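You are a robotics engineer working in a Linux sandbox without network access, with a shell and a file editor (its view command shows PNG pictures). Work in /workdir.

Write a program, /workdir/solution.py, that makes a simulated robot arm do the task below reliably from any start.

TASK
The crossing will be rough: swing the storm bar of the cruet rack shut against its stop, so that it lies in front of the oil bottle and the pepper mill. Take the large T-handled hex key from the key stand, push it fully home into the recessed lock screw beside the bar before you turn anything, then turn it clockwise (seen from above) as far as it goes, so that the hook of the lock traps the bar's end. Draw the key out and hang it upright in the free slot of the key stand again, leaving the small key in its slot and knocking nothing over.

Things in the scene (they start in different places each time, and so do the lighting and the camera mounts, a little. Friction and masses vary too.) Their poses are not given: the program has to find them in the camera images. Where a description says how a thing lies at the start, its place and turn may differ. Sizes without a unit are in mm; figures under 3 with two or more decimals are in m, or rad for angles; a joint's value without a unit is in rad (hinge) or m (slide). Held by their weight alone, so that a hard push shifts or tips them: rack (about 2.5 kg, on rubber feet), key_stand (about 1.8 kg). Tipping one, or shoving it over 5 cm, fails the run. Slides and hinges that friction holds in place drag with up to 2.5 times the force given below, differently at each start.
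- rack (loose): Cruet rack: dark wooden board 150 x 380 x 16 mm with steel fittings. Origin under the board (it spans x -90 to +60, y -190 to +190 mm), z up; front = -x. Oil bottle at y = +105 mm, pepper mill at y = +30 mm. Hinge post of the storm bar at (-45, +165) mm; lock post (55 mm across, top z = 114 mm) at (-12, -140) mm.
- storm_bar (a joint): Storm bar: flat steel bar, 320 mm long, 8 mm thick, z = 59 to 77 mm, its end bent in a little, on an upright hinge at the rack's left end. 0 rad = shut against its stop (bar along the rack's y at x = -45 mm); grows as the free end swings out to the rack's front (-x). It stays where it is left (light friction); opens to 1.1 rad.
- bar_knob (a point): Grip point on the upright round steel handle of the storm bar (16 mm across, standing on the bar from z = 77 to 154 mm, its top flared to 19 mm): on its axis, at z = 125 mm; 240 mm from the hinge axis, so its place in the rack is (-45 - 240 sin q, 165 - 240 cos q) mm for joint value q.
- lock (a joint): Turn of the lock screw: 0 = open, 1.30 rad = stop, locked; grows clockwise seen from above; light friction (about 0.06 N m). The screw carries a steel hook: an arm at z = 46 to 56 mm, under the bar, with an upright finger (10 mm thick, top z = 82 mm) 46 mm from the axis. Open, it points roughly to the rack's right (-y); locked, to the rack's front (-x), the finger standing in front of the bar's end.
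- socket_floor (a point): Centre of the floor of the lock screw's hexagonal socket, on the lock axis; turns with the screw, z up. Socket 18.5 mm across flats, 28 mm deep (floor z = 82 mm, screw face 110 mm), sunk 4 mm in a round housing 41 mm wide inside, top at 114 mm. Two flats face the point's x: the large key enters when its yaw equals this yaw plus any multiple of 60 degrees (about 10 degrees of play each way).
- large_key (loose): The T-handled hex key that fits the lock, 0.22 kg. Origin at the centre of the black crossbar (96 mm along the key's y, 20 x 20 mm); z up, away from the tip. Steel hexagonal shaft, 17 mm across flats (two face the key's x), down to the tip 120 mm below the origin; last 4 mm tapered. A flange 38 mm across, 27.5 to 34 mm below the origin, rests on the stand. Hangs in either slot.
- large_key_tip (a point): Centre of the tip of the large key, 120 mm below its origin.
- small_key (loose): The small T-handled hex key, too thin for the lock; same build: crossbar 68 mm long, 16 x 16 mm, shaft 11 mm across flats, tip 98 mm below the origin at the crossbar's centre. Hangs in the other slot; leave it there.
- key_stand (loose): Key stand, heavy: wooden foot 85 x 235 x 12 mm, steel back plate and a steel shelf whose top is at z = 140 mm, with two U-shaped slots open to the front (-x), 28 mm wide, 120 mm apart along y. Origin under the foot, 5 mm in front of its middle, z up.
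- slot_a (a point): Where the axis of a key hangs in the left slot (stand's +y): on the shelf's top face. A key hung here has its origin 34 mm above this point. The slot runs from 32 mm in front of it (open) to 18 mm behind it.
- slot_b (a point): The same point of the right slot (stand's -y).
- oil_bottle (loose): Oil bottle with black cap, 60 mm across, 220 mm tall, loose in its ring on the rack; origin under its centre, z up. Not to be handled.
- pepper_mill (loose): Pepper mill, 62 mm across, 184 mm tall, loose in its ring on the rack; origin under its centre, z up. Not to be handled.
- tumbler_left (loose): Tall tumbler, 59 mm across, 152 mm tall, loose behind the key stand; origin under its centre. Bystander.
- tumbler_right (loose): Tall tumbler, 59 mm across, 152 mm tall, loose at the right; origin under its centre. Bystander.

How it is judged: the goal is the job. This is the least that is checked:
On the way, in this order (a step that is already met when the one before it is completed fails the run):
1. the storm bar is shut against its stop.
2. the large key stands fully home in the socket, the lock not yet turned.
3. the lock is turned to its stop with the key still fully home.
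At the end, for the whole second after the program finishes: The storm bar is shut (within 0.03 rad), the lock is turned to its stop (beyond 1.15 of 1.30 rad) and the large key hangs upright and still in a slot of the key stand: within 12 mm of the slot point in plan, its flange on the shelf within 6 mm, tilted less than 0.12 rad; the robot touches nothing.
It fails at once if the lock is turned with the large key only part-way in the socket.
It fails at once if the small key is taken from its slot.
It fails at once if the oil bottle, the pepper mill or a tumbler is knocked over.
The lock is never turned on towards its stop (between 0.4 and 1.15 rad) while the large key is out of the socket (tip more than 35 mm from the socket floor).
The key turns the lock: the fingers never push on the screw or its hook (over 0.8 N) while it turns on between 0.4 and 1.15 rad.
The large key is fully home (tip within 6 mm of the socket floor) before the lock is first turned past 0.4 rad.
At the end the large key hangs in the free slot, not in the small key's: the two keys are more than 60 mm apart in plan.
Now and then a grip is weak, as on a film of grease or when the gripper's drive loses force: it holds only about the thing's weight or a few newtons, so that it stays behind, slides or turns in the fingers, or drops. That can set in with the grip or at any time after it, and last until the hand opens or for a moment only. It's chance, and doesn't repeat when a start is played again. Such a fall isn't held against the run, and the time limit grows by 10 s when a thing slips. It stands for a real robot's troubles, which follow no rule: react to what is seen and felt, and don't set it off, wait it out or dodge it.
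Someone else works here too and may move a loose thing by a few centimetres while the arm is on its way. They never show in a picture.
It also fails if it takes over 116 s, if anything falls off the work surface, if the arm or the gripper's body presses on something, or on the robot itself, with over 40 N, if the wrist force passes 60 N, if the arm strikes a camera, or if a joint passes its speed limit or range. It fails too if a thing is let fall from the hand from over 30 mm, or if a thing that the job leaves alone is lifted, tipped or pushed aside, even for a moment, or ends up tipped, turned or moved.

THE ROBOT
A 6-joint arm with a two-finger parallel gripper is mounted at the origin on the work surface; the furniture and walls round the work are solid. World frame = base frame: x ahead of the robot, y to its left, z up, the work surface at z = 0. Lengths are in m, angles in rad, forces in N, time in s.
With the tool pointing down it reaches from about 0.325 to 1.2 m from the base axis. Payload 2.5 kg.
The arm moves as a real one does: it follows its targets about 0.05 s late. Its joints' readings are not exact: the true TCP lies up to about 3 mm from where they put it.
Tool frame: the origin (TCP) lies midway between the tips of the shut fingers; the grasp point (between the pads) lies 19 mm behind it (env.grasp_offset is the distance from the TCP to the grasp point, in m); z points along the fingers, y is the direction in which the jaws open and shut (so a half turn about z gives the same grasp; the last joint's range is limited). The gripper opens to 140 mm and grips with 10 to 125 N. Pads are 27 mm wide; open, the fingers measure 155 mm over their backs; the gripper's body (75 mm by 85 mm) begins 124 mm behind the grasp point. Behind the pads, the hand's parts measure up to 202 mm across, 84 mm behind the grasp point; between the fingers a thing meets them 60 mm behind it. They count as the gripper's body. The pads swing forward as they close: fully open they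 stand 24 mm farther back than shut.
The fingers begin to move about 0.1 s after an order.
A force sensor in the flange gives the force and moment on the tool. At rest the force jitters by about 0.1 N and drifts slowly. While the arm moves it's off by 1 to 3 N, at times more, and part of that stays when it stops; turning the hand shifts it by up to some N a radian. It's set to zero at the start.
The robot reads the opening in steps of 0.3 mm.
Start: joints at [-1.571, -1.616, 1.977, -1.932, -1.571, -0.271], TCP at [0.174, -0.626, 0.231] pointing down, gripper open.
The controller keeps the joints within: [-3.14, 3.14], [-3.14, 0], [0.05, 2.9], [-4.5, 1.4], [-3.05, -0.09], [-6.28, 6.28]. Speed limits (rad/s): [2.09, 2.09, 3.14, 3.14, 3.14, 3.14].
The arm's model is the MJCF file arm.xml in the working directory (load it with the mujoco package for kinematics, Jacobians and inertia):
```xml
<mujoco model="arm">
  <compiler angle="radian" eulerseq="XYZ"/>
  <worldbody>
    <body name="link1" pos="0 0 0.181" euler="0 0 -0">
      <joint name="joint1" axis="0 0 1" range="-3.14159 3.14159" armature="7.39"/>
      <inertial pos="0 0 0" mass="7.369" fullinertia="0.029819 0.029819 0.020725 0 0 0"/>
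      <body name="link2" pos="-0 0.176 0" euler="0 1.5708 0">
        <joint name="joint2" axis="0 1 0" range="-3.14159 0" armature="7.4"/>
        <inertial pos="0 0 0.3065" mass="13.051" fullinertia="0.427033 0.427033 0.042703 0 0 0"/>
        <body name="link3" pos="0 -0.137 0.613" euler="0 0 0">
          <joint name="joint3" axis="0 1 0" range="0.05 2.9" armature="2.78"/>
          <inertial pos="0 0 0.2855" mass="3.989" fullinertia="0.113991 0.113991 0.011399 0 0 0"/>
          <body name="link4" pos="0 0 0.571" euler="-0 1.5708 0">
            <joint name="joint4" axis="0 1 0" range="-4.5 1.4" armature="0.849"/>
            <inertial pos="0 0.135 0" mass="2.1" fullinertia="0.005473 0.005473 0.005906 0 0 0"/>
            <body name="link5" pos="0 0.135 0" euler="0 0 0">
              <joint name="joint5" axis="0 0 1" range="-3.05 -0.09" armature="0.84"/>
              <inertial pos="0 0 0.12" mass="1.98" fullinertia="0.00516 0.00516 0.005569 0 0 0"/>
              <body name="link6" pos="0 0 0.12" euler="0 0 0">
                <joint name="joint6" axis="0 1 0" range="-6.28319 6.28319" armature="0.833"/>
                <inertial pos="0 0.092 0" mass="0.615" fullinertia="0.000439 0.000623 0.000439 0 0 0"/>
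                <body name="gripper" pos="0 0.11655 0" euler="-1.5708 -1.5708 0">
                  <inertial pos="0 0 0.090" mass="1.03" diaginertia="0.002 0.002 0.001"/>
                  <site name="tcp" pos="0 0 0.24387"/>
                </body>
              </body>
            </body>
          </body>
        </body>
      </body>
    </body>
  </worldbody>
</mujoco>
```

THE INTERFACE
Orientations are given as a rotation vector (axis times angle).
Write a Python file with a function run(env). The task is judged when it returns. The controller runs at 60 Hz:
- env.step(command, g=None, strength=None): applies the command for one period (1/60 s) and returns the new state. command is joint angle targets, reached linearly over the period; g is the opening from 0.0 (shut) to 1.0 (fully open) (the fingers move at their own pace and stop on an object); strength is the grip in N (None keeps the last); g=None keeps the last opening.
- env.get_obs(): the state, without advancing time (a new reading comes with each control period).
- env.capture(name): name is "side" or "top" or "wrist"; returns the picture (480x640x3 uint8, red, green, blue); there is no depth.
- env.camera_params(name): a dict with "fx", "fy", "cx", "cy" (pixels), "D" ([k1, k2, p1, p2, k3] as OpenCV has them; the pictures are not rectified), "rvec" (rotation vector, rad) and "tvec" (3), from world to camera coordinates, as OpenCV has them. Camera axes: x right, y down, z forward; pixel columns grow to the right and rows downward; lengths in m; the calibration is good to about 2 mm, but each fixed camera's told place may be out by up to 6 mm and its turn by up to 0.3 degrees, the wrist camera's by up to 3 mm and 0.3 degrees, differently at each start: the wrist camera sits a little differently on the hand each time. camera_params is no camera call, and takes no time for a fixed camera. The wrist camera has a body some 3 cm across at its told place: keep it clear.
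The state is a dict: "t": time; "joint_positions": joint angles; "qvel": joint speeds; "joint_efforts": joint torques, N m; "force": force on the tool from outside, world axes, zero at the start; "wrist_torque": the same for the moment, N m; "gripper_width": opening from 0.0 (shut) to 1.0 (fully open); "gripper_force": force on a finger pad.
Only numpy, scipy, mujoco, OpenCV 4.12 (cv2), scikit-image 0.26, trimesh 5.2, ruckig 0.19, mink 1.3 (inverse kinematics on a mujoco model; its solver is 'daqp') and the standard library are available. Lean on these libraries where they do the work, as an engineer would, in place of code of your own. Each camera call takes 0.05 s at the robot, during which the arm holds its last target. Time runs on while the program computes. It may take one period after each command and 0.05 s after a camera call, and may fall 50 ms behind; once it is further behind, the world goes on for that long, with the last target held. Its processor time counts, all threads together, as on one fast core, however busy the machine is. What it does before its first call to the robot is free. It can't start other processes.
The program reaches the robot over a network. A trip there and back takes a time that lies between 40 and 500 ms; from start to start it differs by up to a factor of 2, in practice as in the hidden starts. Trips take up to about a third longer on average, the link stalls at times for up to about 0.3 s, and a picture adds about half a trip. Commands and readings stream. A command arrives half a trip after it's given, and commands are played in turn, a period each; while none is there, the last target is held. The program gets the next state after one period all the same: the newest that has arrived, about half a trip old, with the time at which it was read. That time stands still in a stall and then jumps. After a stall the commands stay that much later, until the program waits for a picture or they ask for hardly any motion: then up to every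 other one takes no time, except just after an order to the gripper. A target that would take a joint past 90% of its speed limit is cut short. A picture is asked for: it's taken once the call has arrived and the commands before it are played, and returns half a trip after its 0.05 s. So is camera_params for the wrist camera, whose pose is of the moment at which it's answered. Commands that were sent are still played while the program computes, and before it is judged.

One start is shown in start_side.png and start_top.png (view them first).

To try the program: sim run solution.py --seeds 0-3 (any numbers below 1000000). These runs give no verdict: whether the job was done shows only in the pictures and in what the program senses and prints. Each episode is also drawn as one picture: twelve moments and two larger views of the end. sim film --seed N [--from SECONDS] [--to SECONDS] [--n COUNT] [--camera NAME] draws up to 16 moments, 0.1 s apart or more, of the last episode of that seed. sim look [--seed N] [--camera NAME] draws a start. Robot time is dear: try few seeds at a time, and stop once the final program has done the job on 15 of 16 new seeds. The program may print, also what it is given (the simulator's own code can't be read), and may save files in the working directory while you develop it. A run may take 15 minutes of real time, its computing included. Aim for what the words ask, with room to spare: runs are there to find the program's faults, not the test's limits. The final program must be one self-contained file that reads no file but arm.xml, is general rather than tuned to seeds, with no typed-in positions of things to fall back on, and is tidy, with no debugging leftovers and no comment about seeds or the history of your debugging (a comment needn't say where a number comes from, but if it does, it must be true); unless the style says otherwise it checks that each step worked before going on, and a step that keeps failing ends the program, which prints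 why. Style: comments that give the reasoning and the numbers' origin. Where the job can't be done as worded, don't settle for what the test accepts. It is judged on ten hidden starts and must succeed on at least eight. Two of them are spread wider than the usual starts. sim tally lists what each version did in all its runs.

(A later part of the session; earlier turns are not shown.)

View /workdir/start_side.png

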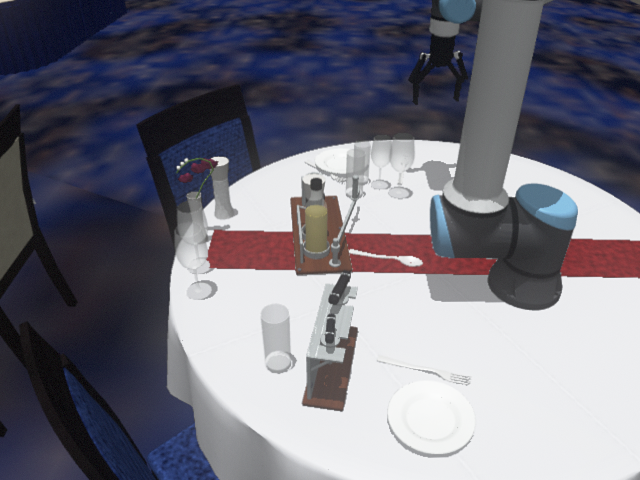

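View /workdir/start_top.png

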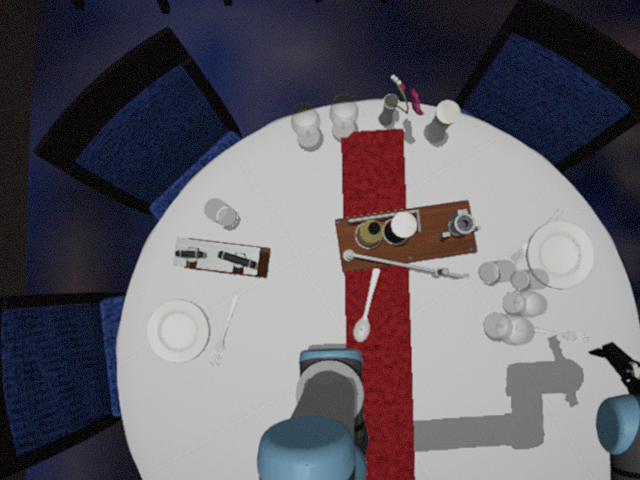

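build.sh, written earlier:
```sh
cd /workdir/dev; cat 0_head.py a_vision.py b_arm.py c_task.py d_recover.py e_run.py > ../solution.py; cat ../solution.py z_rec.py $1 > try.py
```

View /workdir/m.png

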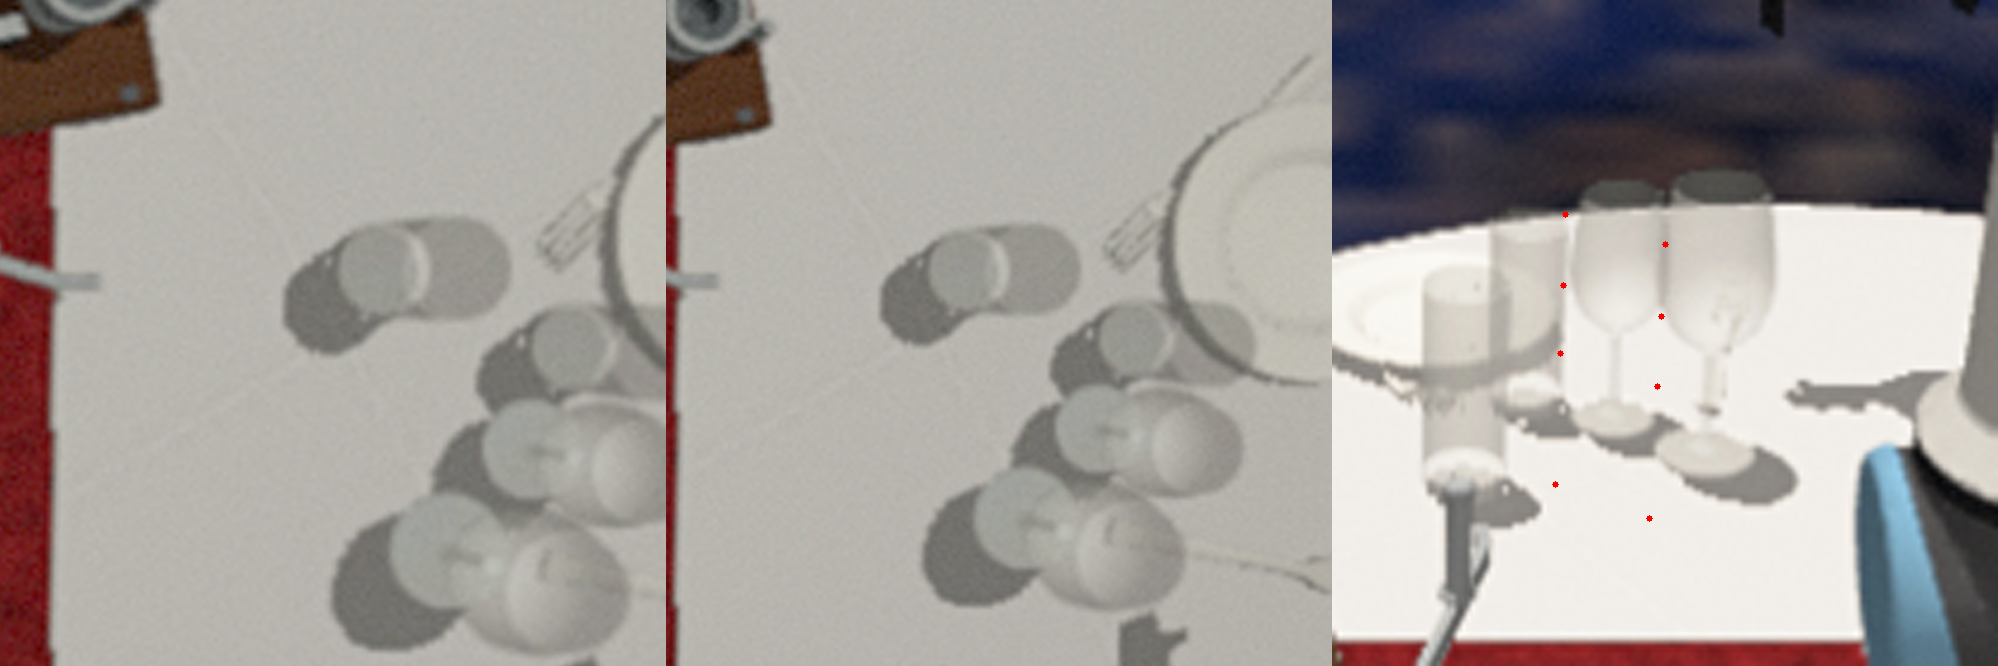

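```bash
cd /workdir; cat > dev/0_head.py <<'E'
"""Shut the cruet rack's storm bar, lock it with the large hex key, and hang the key up again.

The top camera finds the rack and the key stand to about a centimetre. Everything finer is measured with
the wrist camera just before it is needed, by fitting the things' known outlines to the picture, and the
last millimetres of every contact are done by feel. After each step the result is checked; a slipped key
is gripped afresh, a fallen one is picked up, and a step that keeps failing ends the program.

Units are m, rad, N and s, except for the outlines, which are written in mm.
"""
E
sed -i '/#DBG/d' dev/*.py; sh dev/build.sh; cat -n solution.py; awk 'length>125' solution.py | wc -l; python -m pyflakes solution.py 2>&1 | head
```

```bash
cd /workdir; sed -n 345,700p solution.py
```

```text
     1	"""Shut the cruet rack's storm bar, lock it with the large hex key, and hang the key up again.
     2	
     3	The top camera finds the rack and the key stand to about a centimetre. Everything finer is measured with
     4	the wrist camera just before it is needed, by fitting the things' known outlines to the picture, and the
     5	last millimetres of every contact are done by feel. After each step the result is checked; a slipped key
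     6	is gripped afresh, a fallen one is picked up, and a step that keeps failing ends the program.
     7	
     8	Units are m, rad, N and s, except for the outlines, which are written in mm.
     9	"""
    10	import copy
    11	from collections import Counter
    12	
    13	import cv2
    14	import mujoco
    15	import numpy as np
    16	from numpy.lib.stride_tricks import sliding_window_view
    17	from scipy.ndimage import gaussian_filter, gaussian_filter1d, maximum_filter
    18	from scipy.optimize import least_squares
    19	from scipy.signal import find_peaks
    20	from scipy.spatial.transform import Rotation
    21	
    22	cv2.setNumThreads(1)  # all threads' time is charged, so more of them gain nothing
    23	
    24	MM = 1e-3
    25	DT = 1 / 60
    26	
    27	# ---- Geometry, from the task's description unless it says "measured" (in wrist pictures).
    28	HINGE = np.array([-45, 165]) * MM      # in the rack's frame
    29	LOCK = np.array([-12, -140]) * MM      # in the rack's frame
    30	KNOB_RADIUS = 240 * MM                 # from the hinge
    31	LOCK_STOP = 1.30
    32	SCREW_FACE_Z, SOCKET_FLOOR_Z = 110 * MM, 82 * MM
    33	SLOT_Y = 60 * MM                       # slots at (0, +-60) in the stand's frame (x measured)
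    34	SHELF_Z = 140 * MM
    35	HUNG_Z = SHELF_Z + 34 * MM             # origin of a hanging key
    36	KEY_LENGTH = 120 * MM                  # origin to tip
    37	GRIP_DEPTH = 19 * MM                   # grasp point behind the TCP; the key's origin is held there
    38	
    39	
    40	class Failure(Exception):
    41	    """A step did not work; the message says why."""
    42	
    43	
    44	class Dropped(Failure):
    45	    """The key has left the fingers."""
    46	
    47	
    48	def turn(angle):
    49	    c, s = np.cos(angle), np.sin(angle)
    50	    return np.array([[c, -s], [s, c]])
    51	
    52	
    53	def place(frame, point):
    54	    """World x, y of points given in a planar frame (x, y, yaw)."""
    55	    return frame[:2] + np.asarray(point) @ turn(frame[2]).T
    56	
    57	
    58	def wrap(angle, period=2 * np.pi):
    59	    return (angle + period / 2) % period - period / 2
    60	
    61	
    62	# ======================================================================= vision
    63	
    64	class View:
    65	    """One picture with its camera, as channels that a hard shadow hardly changes: 'light' (log
    66	    brightness: an edge's step is a ratio), 'value' (the same of the brightest colour, in which the
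    67	    red runner is bright too), 'wood' (by hue: 1 on the boards) and 'grey' (1 where there is no colour)."""
    68	
    69	    def __init__(self, rgb, lens, position, axes):
    70	        self.position, self.axes = position, axes
    71	        self.matrix = np.array([[lens["fx"], 0, lens["cx"]], [0, lens["fy"], lens["cy"]], [0, 0, 1]])
    72	        self.distortion = np.asarray(lens["D"], float)
    73	        rgb = rgb.astype(np.float32)
    74	        hue, saturation, value = cv2.split(cv2.cvtColor(cv2.GaussianBlur(rgb, (0, 0), 0.8), cv2.COLOR_RGB2HSV))
    75	        # Measured: the wood's hue is 15 to 30 degrees, the runner's about 0, the oil's about 55.
    76	        wood = np.clip((15 - np.abs(hue - 25)) / 4, 0, 1) * np.clip((saturation - 0.14) / 0.12, 0, 1)
    77	        self.channels = {"light": np.log(rgb.mean(axis=2) + 10), "value": np.log(value + 10), "wood": wood,
    78	                         "grey": np.clip((0.4 - saturation) / 0.2, 0, 1)}
    79	
    80	    def lowered(self, height):
    81	        """The same picture, of a world that lies `height` lower."""
    82	        view = copy.copy(self)
    83	        view.position = self.position - (0, 0, height)
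    84	        return view
    85	
    86	    def pixels(self, points):
    87	        """Pixel of each world point. OpenCV's lens model, spelt out since projectPoints also
    88	        works out Jacobians and is too slow for whole planes."""
    89	        local = (points - self.position) @ self.axes
    90	        x, y = local[..., 0] / local[..., 2], local[..., 1] / local[..., 2]
    91	        k1, k2, p1, p2, k3 = self.distortion
    92	        r2 = np.minimum(x * x + y * y, 1.5)  # far outside the picture the polynomial folds back
    93	        gain = 1 + r2 * (k1 + r2 * (k2 + r2 * k3))
    94	        u = x * gain + 2 * p1 * x * y + p2 * (r2 + 2 * x * x)
    95	        v = y * gain + 2 * p2 * x * y + p1 * (r2 + 2 * y * y)
    96	        return u * self.matrix[0, 0] + self.matrix[0, 2], v * self.matrix[1, 1] + self.matrix[1, 2]
    97	
    98	    def pixel_size(self, point):
    99	        return np.linalg.norm(point - self.position) / self.matrix[0, 0]
   100	
   101	    def sample(self, channel, points, blur=0.0):
   102	        """The channel at a 2-D array of world points; NaN where they are out of sight."""
   103	        image = self.channels[channel]
   104	        if blur > 0.5:
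   105	            image = cv2.GaussianBlur(image, (0, 0), blur)
   106	        u, v = self.pixels(points)
   107	        return cv2.remap(image, u.astype(np.float32), v.astype(np.float32), cv2.INTER_LINEAR,
   108	                         borderMode=cv2.BORDER_CONSTANT, borderValue=np.nan)
   109	
   110	
   111	class Edges:
   112	    """Points on the level edges of a thing (its own frame, given in mm) with their normals.
   113	    sign: +1 if the channel falls along the normal, -1 if it rises, 0 if it may do either.
   114	    step: the change of the channel that counts as a full edge."""
   115	
   116	    def __init__(self, pieces, z, channel, sign, step):
   117	        self.points = np.vstack([piece[0] for piece in pieces]) * MM
   118	        self.normals = np.vstack([piece[1] for piece in pieces])
   119	        self.z, self.channel, self.sign, self.step = z * MM, channel, sign, step
   120	
   121	    def strength(self, fall):
   122	        """1 for a full edge. Capped, so that many fair edges outvote a few glaring ones."""
   123	        fall = np.nan_to_num(fall) / self.step
   124	        return np.clip(fall * self.sign if self.sign else np.abs(fall), 0, 1)
   125	
   126	
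   127	def line(a, b, count):
   128	    """A straight edge from a to b; its normal points to the right of that direction."""
   129	    a, b = np.array(a, float), np.array(b, float)
   130	    along = (b - a) / np.linalg.norm(b - a)
   131	    share = (np.arange(count)[:, None] + 0.5) / count
   132	    return a + (b - a) * share, np.tile([along[1], -along[0]], (count, 1))
   133	
   134	
   135	def box(x0, x1, y0, y1, count_x, count_y, corner=0):
   136	    """The four sides of a rectangle, normals outward, leaving out its rounded corners."""
   137	    return [line((x0 + corner, y0), (x1 - corner, y0), count_x), line((x1, y0 + corner), (x1, y1 - corner), count_y),
   138	            line((x1 - corner, y1), (x0 + corner, y1), count_x), line((x0, y1 - corner), (x0, y0 + corner), count_y)]
   139	
   140	
   141	def circle(centre, radius, count):
   142	    angles = np.arange(count) * 2 * np.pi / count
   143	    normals = np.c_[np.cos(angles), np.sin(angles)]
   144	    return np.array(centre) + radius * normals, normals
   145	
   146	
   147	def crossbar(length, width):
   148	    """A hanging key's black crossbar. Its edges are rounded, so from above its outline lies a
   149	    quarter of its thickness above its middle."""
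   150	    return Edges(box(-width / 2, width / 2, -length / 2, length / 2, 4, 12, corner=width / 3),
   151	                 174 + width / 4, "light", -1, 0.7)
   152	
   153	
   154	BOARD = [Edges(box(-90, 60, -190, 190, 14, 24, corner=6), 16, "wood", 1, 0.7)]
   155	RING = [Edges([circle((0, 0), 20.5, 64)], 114, "light", -1, 0.3)]  # bright housing round the dark screw
   156	LARGE_BAR, SMALL_BAR = crossbar(96, 20), crossbar(68, 16)
   157	BANDS = Edges([side for y in (-34, 34) for side in box(-4, 4, y - 1.3, y + 1.3, 5, 1)[::2]], 184, "light", 1, 0.5)
   158	# The shelf (measured: x -32 to 38, y +-107.5) and the foot's front edge and ends, seen from the front.
   159	STAND = [Edges([line((38, -107), (38, 107), 20), line((-30, -107.5), (36, -107.5), 8), line((36, 107.5), (-30, 107.5), 8)]
   160	               + [line((-32, y + side), (0, y + side), 3) for y in (-60, 60) for side in (-14, 14)], 140, "light", 0, 0.15),
   161	         Edges([line((-37.5, 112), (-37.5, -112), 20), line((-32, -117.5), (-5, -117.5), 6),
   162	                line((-5, 117.5), (-32, 117.5), 6)], 12, "wood", 1, 0.7)]
   163	# Storm bar in the hinge's frame, shut: its top face, and the top of its knob.
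   164	STORM_BAR = [Edges(box(-4, 4, -285, -25, 1, 40)[1::2], 77, "light", 0, 0.3),
   165	             Edges(box(-5, 5, -285, -25, 1, 20)[1::2], 72, "wood", -1, 0.7),
   166	             Edges([circle((0, -240), 9.5, 24)], 153, "light", 0, 0.3)]
   167	# Hook in the lock's frame, pointing along x (measured: arm 12 mm wide, a 16 mm boss under the finger).
   168	HOOK = [Edges(box(32, 40, -6.3, 6.3, 8, 1)[::2] + [circle((46, 0), 8, 20)], 56, "wood", -1, 0.7),
   169	        Edges([circle((46, 0), 7.7, 12)], 56, "light", 0, 0.3)]
   170	
   171	
   172	def match(view, model, centre, span, yaws, cell):
   173	    """Share of the model's edges that the picture shows, for every yaw and every place on a grid
   174	    within `span` of `centre`. Returns scores[yaw, x, y] and the grid's x and y."""
   175	    half = np.ceil(np.broadcast_to(span, 2) / cell).astype(int)
   176	    scores = np.zeros((len(yaws), *(2 * half + 1)), np.float32)
   177	    for edges in model:
   178	        rim = int(np.linalg.norm(edges.points, axis=1).max() / cell) + 3
   179	        x, y = (centre[i] + cell * np.arange(-half[i] - rim, half[i] + rim + 1) for i in (0, 1))
   180	        grid = np.stack(np.broadcast_arrays(x[:, None], y[None, :], edges.z), axis=-1)
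   181	        plane = view.sample(edges.channel, grid, blur=0.5 * cell / view.pixel_size(np.r_[centre[:2], edges.z]))
   182	        # Twice the gradient is the change over two cells, which holds most of a blurred step.
   183	        fall_x, fall_y = (sliding_window_view(np.nan_to_num(-2 * g), scores.shape[1:]) for g in np.gradient(plane))
   184	        for score, yaw in zip(scores, yaws):
   185	            i, j = (np.rint(edges.points @ turn(yaw).T / cell).astype(int) + rim).T
   186	            n = (edges.normals @ turn(yaw).T).astype(np.float32)[:, :, None, None]
   187	            score += edges.strength(fall_x[i, j] * n[:, 0] + fall_y[i, j] * n[:, 1]).sum(axis=0)
   188	    scores /= sum(len(edges.points) for edges in model)
   189	    return scores, *(centre[i] + cell * np.arange(-half[i], half[i] + 1) for i in (0, 1))
   190	
   191	
   192	def search(view, model, centre, span, yaws, cell):
   193	    """The best frame (x, y, yaw) of `match`, and its score."""
   194	    scores, x, y = match(view, model, centre, span, yaws, cell)
   195	    k, i, j = np.unravel_index(scores.argmax(), scores.shape)
   196	    return np.array([x[i], y[j], yaws[k]]), scores.max()
   197	
   198	
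   199	def across(view, edges, frame, offsets):
   200	    """The channel along each edge point's normal, for the thing at `frame`."""
   201	    points, normals = place(frame, edges.points), edges.normals @ turn(frame[2]).T
   202	    xy = points[:, None] + offsets[:, None] * normals[:, None]
   203	    return view.sample(edges.channel, np.dstack([xy, np.full(xy.shape[:2], edges.z)])), points, normals
   204	
   205	
   206	def refine(view, model, frame, reach):
   207	    """Fit the frame to a fraction of a pixel: find each edge along its normal, solve by robust least
   208	    squares, narrow the reach and repeat. Each group of edges may also grow or shrink a little, which
   209	    soaks up blur and small errors of size. Returns the frame and the share of edges that agree."""
   210	    pixel = view.pixel_size(np.r_[frame[:2], model[0].z])
   211	    local = np.vstack([edges.points for edges in model])
   212	    group = np.concatenate([np.full(len(edges.points), k) for k, edges in enumerate(model)])
   213	    start, x = frame, np.zeros(3 + len(model))  # change of the frame and growths, all in mm or mrad
   214	    for distance in (reach, (reach + 3 * pixel) / 2, 3 * pixel):
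   215	        offsets = np.arange(-distance, distance, pixel / 3)
   216	        targets, normals, weights = [], [], []
   217	        for edges in model:
   218	            profile, points, normal = across(view, edges, start + x[:3] * MM, offsets)
   219	            fall = np.nan_to_num(-gaussian_filter1d(profile, 2.0, axis=1, order=1)) * 9  # per 3 pixels
   220	            slope = fall * edges.sign if edges.sign else np.abs(fall)
   221	            rows, best = np.arange(len(points)), 1 + slope[:, 1:-1].argmax(axis=1)
   222	            before, peak, after = (slope[rows, best + d] for d in (-1, 0, 1))
   223	            vertex = np.clip((after - before) / np.maximum(4 * peak - 2 * before - 2 * after, 1e-6), -1, 1)
   224	            targets.append(points + (offsets[best] + vertex * pixel / 3)[:, None] * normal)
   225	            normals.append(normal)
   226	            weights.append(edges.strength(fall[rows, best]))
   227	        targets, normals, weights = np.vstack(targets), np.vstack(normals), np.concatenate(weights)
   228	
   229	        def misses(x):
   230	            return ((targets - place(start + x[:3] * MM, local)) * normals).sum(axis=1) / MM - x[3:][group]
   231	
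   232	        # The weak priors keep growths small, and a round thing's yaw where it was.
   233	        x = least_squares(lambda x: np.r_[weights * misses(x), 1e-3 * x[:3], 0.5 * x[3:]], x, loss="cauchy",
   234	                          f_scale=distance / MM / 6, x_scale="jac", max_nfev=15).x
   235	    return start + x[:3] * MM, np.mean((weights > 0.5) & (np.abs(misses(x)) * MM < 1.5 * pixel))
   236	
   237	
   238	def swing(view, model, pivot, yaws):
   239	    """For a part that turns about a known pivot: the yaw that fits best, and its score."""
   240	    offsets = np.array([-1.5, 1.5]) * view.pixel_size(np.r_[pivot, model[0].z])
   241	    scores = [np.concatenate([edges.strength(-np.diff(across(view, edges, np.r_[pivot, yaw], offsets)[0])[:, 0])
   242	                              for edges in model]).mean() for yaw in yaws]
   243	    scores = gaussian_filter1d(scores, 1.0)
   244	    return yaws[scores.argmax()], scores.max()
   245	
   246	
   247	def require(condition, message):
   248	    if not condition:
   249	        raise Failure(message)
   250	
   251	
   252	def survey_rack(view):
< truncated lines 253-998 >
...in the fingers."""
   999	        for _ in range(3):
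  1000	            above = self.tip_z() - SOCKET_FLOOR_Z - self.margin()
  1001	            felt = above > 1.5 * MM and self.lower(above, 2.6 * MM, self.free, 4.0)
  1002	            felt = felt or self.lower(self.tip_z() - SOCKET_FLOOR_Z + 3 * MM, 1.2 * MM, self.free, 3.0)
  1003	            if not felt or self.tip_z() < SOCKET_FLOOR_Z + 3 * MM or not self.give_way(self.free):
  1004	                break
  1005	        gap = self.tip_z() - SOCKET_FLOOR_Z
  1006	        self.arm.move(raised(self.arm.hand, 0.5 * MM))
  1007	        if self.grip_is_sound(self.arm.look()) and felt and abs(gap) < 3 * MM:
  1008	            self.say(f"key home (floor felt {gap / MM:+.1f} mm from its height)")
  1009	            return
  1010	        if self.tip_z() < SCREW_FACE_Z - 6 * MM:
  1011	            self.release()  # by itself the key sinks to the floor, to be gripped afresh
  1012	        else:
  1013	            self.key_is, self.misses = "in hand", 2  # it only slid up between the pads
  1014	        raise Failure("the key is not surely home")
  1015	
  1016	    def regrip_in_socket(self):
  1017	        arm = self.arm
  1018	        arm.set_jaws(JAWS_OPEN, GRIP)
  1019	        # From the middle of the key's turn, so that of its two like yaws the one on that turn is found.
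  1020	        above = self.upright(self.lock, SOCKET_FLOOR_Z + 0.05, self.stop_yaw + 0.85)
  1021	        arm.move(raised(arm.hand, max(above[2] - arm.hand[2], 0.0)))
  1022	        arm.move(above)
  1023	        try:
  1024	            key = find_key(arm.look(), np.r_[self.lock, above[3] - np.pi / 2], 16 * MM, SOCKET_FLOOR_Z + KEY_LENGTH)
  1025	        except Failure as failure:
  1026	            raise Dropped("the key does not stand in the socket") from failure
  1027	        # The key may lean in the socket: grip it as it stands, then set it plumb about its tip.
  1028	        yaw = key[2] + np.pi / 2
  1029	        lean = (key[:2] - self.lock) @ turn(yaw)[:, 0] / KEY_LENGTH
  1030	        grasp = pose(self.lock, SOCKET_FLOOR_Z, yaw, lean)
  1031	        grasp[:3] -= axes_of(grasp)[:, 2] * (KEY_LENGTH - GRIP_DEPTH)
  1032	        arm.move(raised(grasp, 0.04), grasp, speed=0.12)
  1033	        self.free = arm.settle() - (0, 0, KEY_WEIGHT, 0, 0, 0)
  1034	        self.grip()
  1035	        arm.move(self.upright(self.lock, SOCKET_FLOOR_Z + 2 * MM, yaw))
  1036	        self.push_home()
  1037	
  1038	    def turn_to_stop(self):
  1039	        """Briskly to 0.12 rad short of where the stop is due, then by feel. The key rides over the socket's
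  1040	        corners 0.17 rad past the stop, at only 0.36 N m (measured), so the stop is taken from a small rise
  1041	        over the running friction and the hand never turns farther than that."""
  1042	        arm = self.arm
  1043	
  1044	        def turned_to(yaw):
  1045	            return np.r_[arm.hand[:3], yaw, arm.hand[4:]]
  1046	
  1047	        def slack():
  1048	            return arm.width() > 22 * MM or arm.state["gripper_force"] < GRIP / 2
  1049	
  1050	        # A regripped key may be at the stop already: take the run-up from the same place in any case.
  1051	        arm.move(turned_to(max(arm.hand[3], self.stop_yaw + 0.3)), turned_to(self.stop_yaw + 0.12), spin=1.1)
  1052	        running = arm.settle()[5]
  1053	        felt = arm.probe(turned_to(self.stop_yaw - 0.12), 0.2, 0.05, lambda: arm.load()[5] - running > 0.07 or slack())
  1054	        if slack():
  1055	            self.release()
  1056	            raise Failure("the jaws gave way while turning")
  1057	        self.say("stop felt" if felt else "stop not felt; the hook will tell")
  1058	        arm.move(turned_to(arm.hand[3] + KEY_PLAY))  # frees the key's flats and leaves the screw be
  1059	
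  1060	    def work_lock(self):
  1061	        """Turn the lock to its stop, draw the key, and look at the hook."""
  1062	        arm = self.arm
  1063	        if not arm.holding:
  1064	            self.regrip_in_socket()
  1065	        if not self.turned:
  1066	            self.turn_to_stop()
  1067	            self.turned = True
  1068	        # A wedged key would lift the rack, so pull gently and give way to whatever pushes it sideways.
  1069	        for _ in range(4):
  1070	            self.give_way(self.free)
  1071	            if not arm.probe(raised(arm.hand, SOCKET_FLOOR_Z + 12 * MM - self.tip_z()), 25 * MM, 5 * MM,
  1072	                             lambda: self.free[2] - arm.load()[2] > 7):
  1073	                break
  1074	        else:
  1075	            self.release()
  1076	            raise Failure("the key sticks in the socket")
  1077	        self.check_lift()
  1078	        self.turned, self.misses = False, 0
  1079	        arm.move(raised(arm.hand, 25 * MM), speed=0.1)
  1080	        view = self.view_lock(self.rack[2] + 0.3)
  1081	        self.bar = find_bar(view, self.rack)
  1082	        self.grip_is_sound(view)
  1083	        require(self.lock_angle > LOCKED, f"the hook stands at only {self.lock_angle:.2f} rad")
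  1084	        self.say(f"locked (hook {self.lock_angle:.2f} rad, bar {self.bar:.3f} rad)")
  1085	
  1086	    def hang_key(self):
  1087	        arm = self.arm
  1088	        self.grip_is_sound(self.view_stand())
  1089	        slot, yaw = place(self.stand, (0, self.slot)), self.stand[2] + np.pi / 2
  1090	        if self.seated is None:
  1091	            # The hand leans far over: let it lean to the back, so that what is unsure lies along the slot.
  1092	            yaw = self.stand[2] + (0 if self.slip[2] > 0 else np.pi)
  1093	        arm.move(self.upright(slot, CARRY_Z - 0.1, yaw), self.upright(slot, SHELF_Z + self.margin() + 10 * MM, yaw))
  1094	        self.grip_is_sound(arm.look())
  1095	        # The slot leaves the shaft 4 mm a side; only a key that has slipped can miss it.
  1096	        for offset in np.array([0, 5, -5, 10, -10]) * MM:
  1097	            if offset:
  1098	                arm.move(raised(arm.hand, SHELF_Z + self.margin() - self.tip_z()))
  1099	            arm.move(self.upright(place(self.stand, (0, self.slot + offset)), SHELF_Z + self.margin(), yaw))
  1100	            free = arm.settle()
  1101	            if not self.lower(2 * self.margin() + 3 * MM, 2 * MM, free, 2.5):
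  1102	                break
  1103	        else:
  1104	            raise Failure("the key does not enter its slot")
  1105	        if self.slip.any():
  1106	            self.give_way(free)
  1107	        rest = HUNG_Z - KEY_LENGTH
  1108	        arm.move(raised(arm.hand, rest + 20 * MM - self.tip_z()), speed=0.15)
  1109	        self.grip_is_sound(arm.look())
  1110	        arm.move(raised(arm.hand, rest + self.margin() - self.tip_z()))
  1111	        require(self.lower(2 * self.margin() + 2 * MM, 1.4 * MM, arm.settle(), 1.5), "the shelf was not felt under the flange")
  1112	        self.release()
  1113	        self.key_is = "in stand"
  1114	        arm.move(shifted(arm.hand, -0.06 * axes_of(arm.hand)[:, 2]))
  1115	
  1116	    def check_key(self):
  1117	        """Look at the hanging key from above, with the hand well clear of it."""
  1118	        arm, slot = self.arm, np.r_[place(self.stand, (0, self.slot)), self.stand[2]]
  1119	        self.travel(arm.camera_over(slot[:2], LOCK_VIEW_Z, slot[2] + np.pi / 2))
  1120	        try:
  1121	            key = find_key(arm.look(), slot, 25 * MM)
  1122	        except Failure as failure:
  1123	            raise Dropped("the key does not hang in its slot") from failure
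  1124	        off = np.linalg.norm((key - slot)[:2])
  1125	        if off > 7 * MM:
  1126	            self.take_key()
  1127	            raise Failure(f"the key hung {off / MM:.0f} mm off its place")
  1128	        self.done = True
  1129	        self.say(f"key hung ({off / MM:.1f} mm from the slot's point)")
  1130	
  1131	    # ------------------------------------------------------------------- after a fall
  1132	
  1133	    def recover_key(self):
  1134	        """Find the key. If it fell back into its slot or the socket, go on from there; otherwise pick it
  1135	        up as it lies. The next step then hangs it in the stand, where it can be gripped properly."""
  1136	        arm = self.arm
  1137	        arm.set_jaws(140 * MM, GRIP)  # wide open, the fingers hide least
  1138	        self.slip = np.zeros(3)
  1139	        views = []
  1140	        for side in (0.07, -0.07):
  1141	            self.travel(arm.camera_over(self.lost_at + (0.07, side), 0.40, 0.0))
  1142	            views.append(arm.look())
  1143	        dark_things = [np.r_[place(self.stand, (0, -self.slot)), HUNG_Z], np.r_[place(self.rack, (0, 0.105)), 0.22]]
  1144	        origin = find_loose_key(views, self.lost_at, dark_things)[1]
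  1145	        self.travel(arm.camera_over(origin[:2], max(0.29, origin[2] + 0.15), 0.0))
  1146	        views.append(arm.look())
  1147	        score, origin, axes = find_loose_key(views, origin, dark_things)
  1148	        require(score > 0.45, "the fallen key cannot be found")
  1149	        for name, xy, height in (("in stand", place(self.stand, (0, self.slot)), HUNG_Z),
  1150	                                 ("in socket", self.lock, SOCKET_FLOOR_Z + KEY_LENGTH)):
  1151	            if np.linalg.norm(origin[:2] - xy) < 25 * MM and abs(origin[2] - height) < 10 * MM:
  1152	                self.key_is = name
  1153	                return
  1154	        self.pick_up(origin, axes)
  1155	
  1156	    def pick_up(self, origin, axes):
  1157	        arm = self.arm
  1158	        # The jaws close level and square to the shaft: on the crossbar's ends if the key lies flat, across
  1159	        # it if it is propped on one end or stands. A key that is rolled about its shaft hangs just as well.
  1160	        jaw = unit(np.cross(axes[:, 2 if abs(axes[2, 2]) < 0.75 else 1], (0, 0, 1)))
  1161	        width = 96 * MM if abs(jaw @ axes[:, 1]) > 0.7 else 20 * MM
  1162	        opening = width + 26 * MM
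  1163	        floor = max(lowest_of_key(origin, axes), 0.0)
  1164	        choices = [(self.clearance(grasp, opening), grasp, slip)
  1165	                   for grasp, slip in grasps(origin, -axes[:, 2], jaw, width, floor, arm.hand[3])
  1166	                   if arm.can_reach(raised(grasp, 0.25)) and arm.can_reach(grasp)]
  1167	        require(choices, "the fallen key is out of reach")
  1168	        # With room to spare, prefer the grasp that leaves the hand least leaning at the stand.
  1169	        room, grasp, slip = max(choices, key=lambda c: min(c[0], 25 * MM) - 0.01 * abs(c[2][2]))
  1170	        require(room > 0, "there is no room for the hand round the fallen key")
  1171	        arm.set_jaws(opening, GRIP)
  1172	        approach = axes_of(grasp)[:, 2]
  1173	        before = shifted(grasp, -0.06 * approach)
  1174	        arm.move(raised(before, CARRY_Z - before[2]), before)
  1175	        # The last stretch by feel, since a pad may come down on the rack's board or a plate's rim.
  1176	        arm.move(shifted(grasp, -15 * MM * approach), speed=0.1)
  1177	        free = arm.settle()
  1178	        if arm.probe(grasp, 12 * MM, 1.5 * MM, lambda: np.linalg.norm((arm.load() - free)[:3]) > 2.5):
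  1179	            arm.move(shifted(arm.hand, -2.5 * MM * approach))  # the pads swing forward as they close
  1180	        slip[1] += (grasp - arm.hand)[:3] @ approach
  1181	        arm.set_jaws(0.0, 1.5 * GRIP)  # held aslant, the key's weight tries to turn it
  1182	        arm.wait_for_jaws()
  1183	        if abs(arm.width() - width) > 5 * MM:
  1184	            missed = arm.width()
  1185	            self.release()
  1186	            arm.move(before)
  1187	            raise Failure(f"the jaws closed to {missed / MM:.0f} mm on the fallen key")
  1188	        arm.holding, self.key_is, self.seated, self.slip, self.misses = True, "in hand", None, slip, 2
  1189	        arm.move(raised(arm.hand, 0.03), raised(arm.hand, CARRY_Z - arm.hand[2]), acceleration=0.8)
  1190	        self.say("fallen key picked up")
  1191	
  1192	    def clearance(self, grasp, opening):
  1193	        """Least distance between the hand, as balls, and the rack and stand, as upright cylinders."""
  1194	        pad = opening / 2
  1195	        balls = np.array([(0, side * y, z, radius) for side in (-1, 1) for y, z, radius in (
  1196	            (pad + 3 * MM, -0.022, 0.012), (pad + 10 * MM, -0.06, 0.018), (min(pad + 0.03, 0.08), -0.105, 0.022),
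  1197	            (0, -0.17, 0.05), (0, -0.24, 0.05), (0, -0.34, 0.07))] + [(*self.arm.mount, 0.03)])
  1198	        on_rack = [(0, 105, 36, 236), (0, 30, 36, 200), (-12, -140, 36, 114), (-58, -140, 8, 82), (-45, -75, 11, 154),
  1199	                   (-45, 165, 14, 120)] + [(-45, y, 8, 77) for y in range(-150, 165, 15)]
  1200	        on_stand = [(3, y, 38, 140) for y in range(-80, 81, 20)] + [(0, -self.slot / MM, 36, 182)]
  1201	        posts = np.array([(*place(frame, np.array(post[:2]) * MM), post[2] * MM, post[3] * MM)
  1202	                          for frame, things in ((self.rack, on_rack), (self.stand, on_stand)) for post in things])
  1203	        centres = (grasp[:3] + balls[:, :3] @ axes_of(grasp).T)[:, None]
  1204	        beside = np.linalg.norm(centres[..., :2] - posts[:, :2], axis=-1) - posts[:, 2]
  1205	        return (np.maximum(beside, centres[..., 2] - posts[:, 3]) - balls[:, 3:]).min()
  1206	
  1207	
  1208	def grasps(origin, shaft, jaw, width, floor, near_yaw):
  1209	    """Grasps on a fallen key's crossbar, each with the `slip` that says how the key then sits in the hand.
  1210	    The hand leans partly towards the shaft here; the rest of the way it leans at the stand, where it has
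  1211	    room for 1.25 rad above the tumbler with the camera on top, and 0.9 rad with the camera underneath."""
  1212	    # The pads swing back as they open: a 100 mm link, fitted to the stated 24 mm at 140 mm.
  1213	    setback = 0.1 * (1 - np.sqrt(1 - (width / 0.2 - 0.055) ** 2))
  1214	    for side in (1, -1):
  1215	        ahead = side * np.array([-jaw[1], jaw[0]])  # the tool's x, in plan
  1216	        yaw = near_yaw + wrap(np.arctan2(ahead[1], ahead[0]) - near_yaw)
  1217	        tilt = np.arctan2(shaft[:2] @ ahead, -shaft[2])
  1218	        for share in (0.15, 0.2, 0.3, 0.4, 0.5):
  1219	            lean, grasp = tilt * (1 - share), pose(origin, origin[2], yaw, -tilt * share)
  1220	            # Reach past the crossbar as usual, unless the pads' corners would come within 3 mm of the floor.
  1221	            room = origin[2] - floor - 13.5 * MM * abs(np.sin(grasp[4])) - 3 * MM
  1222	            depth = min(GRIP_DEPTH, room / np.cos(grasp[4])) + setback
  1223	            if -1.25 < lean < 0.9:
  1224	                yield shifted(grasp, depth * axes_of(grasp)[:, 2]), np.array([0, GRIP_DEPTH - depth, lean])
  1225	
  1226	
  1227	def run(env):
  1228	    try:
  1229	        Job(env).do()
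  1230	    except Failure as failure:
  1231	        print(f"Giving up: {failure}")
3
```

```text
    slope = gaussian_filter1d(np.exp(top_plane(rows, y)), 3, axis=1, order=1)
    sides = []
    for side in (-1, 1):
        rise = np.where(side * y > 6 * MM, side * slope, 0)
        # Something dark behind the crossbar makes it look wider, so take the innermost clear edge.
        clear = rise.max(axis=1) >= 0.6 * rise.max()
        sides.append(np.abs(y[rise.argmax(axis=1)])[clear].min(initial=15 * MM))
    return np.array([*bands, sum(sides)])


def slip_of(sight, seated, camera):
    """How far the key has moved in the fingers since the sight `seated`: its origin's shift along the
    tool's x and z, and its lean (tip towards +x). The flat jaws allow no other motion."""
    if np.all(np.abs(sight - seated)[:2] < (0.3 * MM, 0.5 * MM)):  # a change of lighting shifts them by less
        return np.zeros(3)
    top, half = -GRIP_DEPTH - 10 * MM, (seated[0] - seated[1]) / 2

    def misfit(slip):
        bands = (seated[:2].mean() + slip[0], slip[1] - GRIP_DEPTH) + np.array([[half, -10 * MM], [-half, -10 * MM]]) @ turn(slip[2])
        scale = (top - camera[2]) / (bands[:, 1] - camera[2])
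        expected = np.r_[camera[0] + (bands[:, 0] - camera[0]) * scale, 0.283 * 2 * half * scale[0]]
        # The width (measured: 0.283 of the bands' spacing) is a weak cue that a dark background can spoil,
        # so its say is capped. Add what is likely: weight pulls the key down and swings it, but hardly
        # shifts it sideways.
        miss = (expected - sight) / (0.1 * MM, 0.1 * MM, 0.25 * MM)
        return np.r_[miss[:2], 2 * np.tanh(miss[2] / 2), slip / (1.2 * MM, 15 * MM, 0.15)]

    return least_squares(misfit, np.zeros(3), x_scale=(MM, MM, 0.01)).x


def unit(vectors):
    return vectors / np.linalg.norm(vectors, axis=-1, keepdims=True)


def rod_outline(view, origins, axis, stations, radius, ends):
    """For many rods at once: points on their outline as the view sees it, and the outward normals."""
    sight = unit(origins - view.position)
    side = unit(np.cross(axis, sight))
    along = np.cross(sight, side)  # the axis as the camera sees it
    overhang = 0.8 * radius * np.abs((axis * sight).sum(axis=1, keepdims=True))  # an end face seen aslant
    edges = [(origins + station * axis + sign * radius * side, sign * side) for station in stations for sign in (-1, 1)]
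    edges += [(origins + end * axis + np.sign(end) * overhang * along + shift * side, np.sign(end) * along)
              for end in ends for shift in (-4 * MM, 0, 4 * MM)]
    return [np.stack(part, axis=1) for part in zip(*edges)]


def inside_and_outside(view, channel, outline, blur):
    points, normals = outline
    return view.sample(channel, points - blur * normals), view.sample(channel, points + blur * normals)


def crossbar_evidence(views, origins, axes, blur):
    """For many poses of the large key: how well the views show a dark crossbar there, 0 to 1."""
    total = 0
    for view in views:
        outline = rod_outline(view, origins, axes[:, :, 1], np.array([-40, -27, -18, 18, 27, 40]) * MM, 10.5 * MM,
                              (-48 * MM, 48 * MM))
        inside, outside = inside_and_outside(view, "value", outline, blur)
        total += np.tanh(np.fmax(outside - inside, 0) / 1.2).mean(axis=1)
    return total / len(views)


def key_evidence(views, origins, axes, blur):
    """The same for the whole key. Its steel is grey, and differs from what is behind it in brightness or
    in colour. Poses that sink into the table are marked down, and a little those that float above it."""
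    total = 0
    for view in views:
        shaft = rod_outline(view, origins, -axes[:, :, 2], np.arange(44, 115, 10) * MM, 9 * MM, (KEY_LENGTH,))
        flange = rod_outline(view, origins, -axes[:, :, 2], np.array([30, 32]) * MM, 19 * MM, ())
        outline = [np.hstack(part) for part in zip(shaft, flange)]
        grey, grey_outside = inside_and_outside(view, "grey", outline, blur)
        inside, outside = inside_and_outside(view, "light", outline, blur)
        total += np.nan_to_num(grey * np.tanh(np.abs(outside - inside) / 0.4 + 1.5 * (1 - grey_outside))).mean(axis=1)
    lowest = lowest_of_key(origins, axes)
    unlikely = 30 * np.maximum(-lowest - 2 * MM, 0) + 3 * np.clip(lowest, 0, 15 * MM)
    return (total / len(views) + crossbar_evidence(views, origins, axes, blur)) / 2 - unlikely


def lowest_of_key(origin, axes):
    """Height of the key's lowest point: a crossbar end, the flange's rim or the tip."""
    up = axes[..., 2, 2]
    level = np.sqrt(np.maximum(1 - up ** 2, 0))
    return origin[..., 2] + np.min([-42 * MM * np.abs(axes[..., 2, 1]) - 10 * MM, -31 * MM * up - 19 * MM * level,
                                    -118 * MM * up - 7 * MM * level], axis=0)


def fit_loose_key(evidence, views, origin, axes, spread, rng):
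    """Improve a pose by the cross-entropy method: scatter poses about it, keep the best tenth, repeat."""
    best, scatter = np.zeros(6), np.diag(np.repeat([spread, spread / (40 * MM)], 3) ** 2)
    for blur in np.linspace(4 * MM, 1.5 * MM, 10):
        trials = rng.multivariate_normal(best, scatter, 300)
        scores = evidence(views, origin + trials[:, :3], Rotation.from_rotvec(trials[:, 3:]).as_matrix() @ axes, blur)
        elite = trials[np.argsort(scores)[-30:]]
        best, scatter = elite.mean(axis=0), 1.3 * np.cov(elite.T) + 0.1 * scatter
    return scores.max(), origin + best[:3], Rotation.from_rotvec(best[3:]).as_matrix() @ axes


def find_loose_key(views, centre, others):
    """Score, origin and axes of the large key, lying anyhow near `centre`, from views taken at different
    places. `others` are the places of dark things that are not it."""
    rng = np.random.default_rng(0)
    # The crossbar is where all views show something dark and narrow.
    cell = 6 * MM
    grid = np.stack(np.meshgrid(centre[0] + np.arange(-0.22, 0.22, cell), centre[1] + np.arange(-0.28, 0.28, cell),
                                np.arange(0.012, 0.24, cell), indexing="ij"), axis=-1)
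    darkness = []
    for view in views:
        hollow = cv2.morphologyEx(view.channels["value"], cv2.MORPH_BLACKHAT, np.ones((33, 33)))
        view.channels["hollow"] = cv2.GaussianBlur(hollow, (0, 0), 3)
        darkness.append(np.nan_to_num(view.sample("hollow", grid.reshape(-1, *grid.shape[2:]))))
    darkness = gaussian_filter(np.min(darkness, axis=0).reshape(grid.shape[:3]), 1.2)
    for other in others:
        darkness[np.linalg.norm(grid - other, axis=-1) < 45 * MM] = 0
    crossbars = []
    for _ in range(4):
        spot = grid[np.unravel_index(darkness.argmax(), darkness.shape)]
        darkness[np.linalg.norm((grid - spot) * (1, 1, 0.5), axis=-1) < 40 * MM] = 0
        origins, axes = spot + rng.normal(0, 10 * MM, (5000, 3)), Rotation.random(5000, random_state=rng).as_matrix()
        k = crossbar_evidence(views, origins, axes, 6 * MM).argmax()
        crossbars.append(fit_loose_key(crossbar_evidence, views, origins[k], axes[k], 7 * MM, rng))
    # For the three best crossbars, start the shaft in the likeliest direction of each third of a turn.
    fits = []
    for _, origin, axes in sorted(crossbars, key=lambda fit: -fit[0])[:3]:
        for third in range(3):
            turned = axes @ Rotation.from_euler("y", (third + rng.random((500, 1))) * 2 * np.pi / 3).as_matrix()
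            turned = Rotation.from_rotvec(rng.normal(0, 0.1, (500, 3))).as_matrix() @ turned
            k = key_evidence(views, np.tile(origin, (500, 1)), turned, 5 * MM).argmax()
            fits.append(fit_loose_key(key_evidence, views, origin, turned[k], 5 * MM, rng))
    return max(fits, key=lambda fit: fit[0])


# ======================================================================= arm

def pose(xy, z, yaw, pitch=0.0):
    """A hand pose: TCP x, y, z, the yaw of the tool's x, and the pitch about the (level) jaw axis."""
    return np.array([xy[0], xy[1], z, yaw, pitch])


def axes_of(hand):
    return Rotation.from_euler("ZY", hand[3:]).as_matrix() * (1, -1, -1)


def pose_from(position, axes, near_yaw):
    yaw, pitch, _ = Rotation.from_matrix(axes * (1, -1, -1)).as_euler("ZYX")
    return np.r_[position, near_yaw + wrap(yaw - near_yaw), pitch]


def shifted(hand, shift):
    """The pose moved by (x, y) or (x, y, z)."""
    return hand + np.pad(shift, (0, 5 - len(shift)))


def raised(hand, height):
    return shifted(hand, (0.0, 0.0, height))


def within_reach(xy):
    """xy, pushed outwards if need be: pointing down, the arm reaches no nearer than 0.325."""
    return xy * max(1.0, 0.35 / np.linalg.norm(xy))


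def smooth(share):
    """The minimum-jerk rise from 0 to 1."""
    s = min(max(share, 0.0), 1.0)
    return s ** 3 * (10 - 15 * s + 6 * s * s)


class Arm:
    """Cartesian moves, touch moves and pictures over the slow link."""

    def __init__(self, env):
        self.env = env
        self.model = mujoco.MjModel.from_xml_path("arm.xml")
        self.data = mujoco.MjData(self.model)
        self.state = env.get_obs()
        self.joints = np.array(self.state["joint_positions"])
        position, axes = self.forward(self.joints)
        self.hand = pose_from(position, axes, 0.0)  # as commanded
        self.opening, self.strength, self.holding = 1.0, None, False
        self.last_free, self.pressed = self.joints, 0
        # The wrist camera's told mount never changes, so one call serves the whole run.
        self.lens = env.camera_params("wrist")
        camera_position, camera_axes = self.camera_pose(self.lens)
        self.mount, self.mount_axes = axes.T @ (camera_position - position), axes.T @ camera_axes

    @staticmethod
    def camera_pose(params):
        axes = Rotation.from_rotvec(np.array(params["rvec"])).as_matrix().T
        return -axes @ params["tvec"], axes

    def forward(self, joints):
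        self.data.qpos[:] = joints
        mujoco.mj_kinematics(self.model, self.data)
        return self.data.site_xpos[0].copy(), self.data.site_xmat[0].reshape(3, 3).copy()

    def inverse(self, hand, joints):
        """Newton steps from nearby joints: they stay on the same branch and take well under a period."""
        goal, jacobian = axes_of(hand), np.zeros((6, 6))
        for _ in range(12):
            position, axes = self.forward(joints)
            error = np.r_[hand[:3] - position, Rotation.from_matrix(goal @ axes.T).as_rotvec()]
            if np.abs(error).max() < 1e-5:
                low, high = self.model.jnt_range.T
                require(np.all((joints > low + 0.03) & (joints < high - 0.03)), "a joint would leave its range")
                return joints
            mujoco.mj_comPos(self.model, self.data)
            mujoco.mj_jacSite(self.model, self.data, jacobian[:3], jacobian[3:], 0)
            joints = joints + np.linalg.solve(jacobian, error)
        raise Failure("a pose is out of reach")

    def can_reach(self, hand):
        """Whether the straight way there keeps the joints in range and the wrist clear of the upper arm."""
        joints = self.joints
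        try:
            for share in np.linspace(0.1, 1, 10):
                joints = self.inverse(self.hand + (hand - self.hand) * share, joints)
        except Failure:
            return False
        return np.linalg.norm(self.data.body("link6").xpos[:2]) > 0.32

    def send(self, hand):
        self.joints, self.hand = self.inverse(hand, self.joints), np.array(hand)
        self.hold(1)

    def hold(self, periods):
        """Every command passes through here, and with it the watch for a lost key and for a collision."""
        for _ in range(periods):
            self.state = self.env.step(self.joints, self.opening, self.strength)
            # The sensor's zero wanders by up to 10 N, and a stalling link gives jolts of a period or two.
            force = np.linalg.norm(self.state["force"])
            if force < 14:
                self.last_free, self.pressed = self.state["joint_positions"], 0
            elif force > 24:
                self.pressed += 1
                if self.pressed == 8:
                    self.move(self.reported(self.last_free))
                    raise Failure("the hand ran into something")
            if self.holding and self.width() < 8 * MM:
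                self.holding = False
                raise Dropped("the key has left the fingers")

    def reported(self, joints=None):
        """The hand pose of the newest reading, or of the given one."""
        return pose_from(*self.forward(self.state["joint_positions"] if joints is None else joints), self.hand[3])

    def load(self):
        return np.r_[self.state["force"], self.state["wrist_torque"]]

    def width(self):
        return self.state["gripper_width"] * 140 * MM

    def settle(self):
        """Wait until all commands are played and the arm rests; return the mean force and moment.
        The wrist camera's parameters are only answered after the commands before them."""
        self.hold(6)
        self.env.camera_params("wrist")
        return self.mean_load()

    def mean_load(self):
        loads = []
        for _ in range(4):
            self.hold(1)
            loads.append(self.load())
        return np.mean(loads, axis=0)

    def move(self, *goals, speed=0.45, spin=2.0, acceleration=1.2):
        """Minimum-jerk legs through the goals, each begun before the last has ended, which rounds the
        corners."""
        start, legs, end = self.hand, [], 0.0
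        for change in np.diff([start, *goals], axis=0):
            # Leaning the hand swings the whole wrist about the TCP, so it counts for more than yaw.
            distance, angle = np.linalg.norm(change[:3]), np.linalg.norm(change[3:] * (1, 1.8))
            # Peak speed and acceleration of a minimum-jerk leg: 1.875 d/T and 5.77 d/T^2.
            duration = max(1.875 * max(distance / speed, angle / spin),
                           np.sqrt(5.77 * max(distance / acceleration, angle / 8)), 0.15)
            begin = end - 0.4 * min(duration, legs[-1][1]) if legs else 0.0
            legs.append((begin, duration, change))
            end = begin + duration
        for t in DT * np.arange(1, np.ceil(end / DT) + 1):
            hand = start.copy()
            for begin, duration, change in legs:
                hand += change * smooth((t - begin) / duration)
            self.send(hand)

    def probe(self, goal, speed, leash, felt):
        """Creep straight to `goal` until felt() holds; return whether it did. The command never leads
        the newest reading by more than `leash`, so however late the link is, that bounds how far the
        hand pushes on past a contact. Afterwards the hand returns to where the contact was read."""
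        start = self.hand
        length = np.linalg.norm(goal - start)
        direction, sent, count = (goal - start) / length, 0.0, 0
        for _ in range(round((2 + length / leash) / DT)):  # a leash a second is slower than any link
            reached = (self.reported() - start) @ direction
            count = count + 1 if felt() else 0
            if count >= 2:
                self.move(start + direction * reached)
                return True
            if reached > length - 0.1 * leash:
                return False
            sent = max(sent, min(sent + speed * DT, reached + leash, length))
            self.send(start + direction * sent)
        raise Failure("the arm does not follow its commands")

    def set_jaws(self, width, strength):
        self.opening, self.strength, self.holding = width / (140 * MM), strength, False

    def wait_for_jaws(self):
        """Until the fingers have stopped; they start about 0.1 s after the order."""
        self.hold(8)
        self.settle()
        widths = []
        while len(widths) < 6 or np.ptp(widths[-6:]) > 0.4 * MM and len(widths) < 120:
            self.hold(1)
            widths.append(self.width())

    def look(self):
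        """A wrist picture. It is taken once all commands are played, so the arm then rests."""
        self.hold(8)  # the arm follows 0.05 s late
        rgb = self.env.capture("wrist")
        self.state = self.env.get_obs()
        axes = axes_of(self.hand)
        return View(rgb, self.lens, self.hand[:3] + axes @ self.mount, axes @ self.mount_axes)

    def look_fixed(self, name):
        params = self.env.camera_params(name)
        return View(self.env.capture(name), params, *self.camera_pose(params))

    def camera_over(self, xy, z, yaw):
        """The hand pose (TCP at height z) that puts the wrist camera straight above xy. From there
        an error of height does not shift what is measured."""
        return pose(within_reach(xy - (axes_of(pose(xy, z, yaw)) @ self.mount)[:2]), z, yaw)


# ======================================================================= the job

JAWS_OPEN = 60 * MM    # 20 mm to spare on each side of the knob or the crossbar
GRIP = 40              # N; across 27 mm pads about 1 N m, three times what finding the lock's stop takes
SENSOR_TO_TCP = 0.244  # from arm.xml
CARRY_Z = 0.305        # TCP height at which the key's tip clears the stand's keys (top 182 mm) by 20 mm
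LOCK_VIEW_Z = 0.275    # TCP height for pictures of the lock: the key's tip clears knob and tumblers (154 mm)
KEY_WEIGHT = 2.2       # N
KEY_PLAY = 0.29        # rad that the hand turns before the screw follows (measured: play and give)
BAR_SHUT = 0.015       # rad; the bar's angle is seen to about 0.004, and the hook needs it nearly home
LOCKED = LOCK_STOP - 0.07  # the hook's angle is seen to about 0.02


def side_force(load, lever):
    """Level force at `lever` below the sensor, from the moments: unlike the force readings they keep
    their zero while the arm moves."""
    return np.array([-load[4], load[3]]) / lever


class Job:
    """Each step starts from where the key is and says where it left it, so after a slip or a
    failed check the job simply goes on from there."""
```

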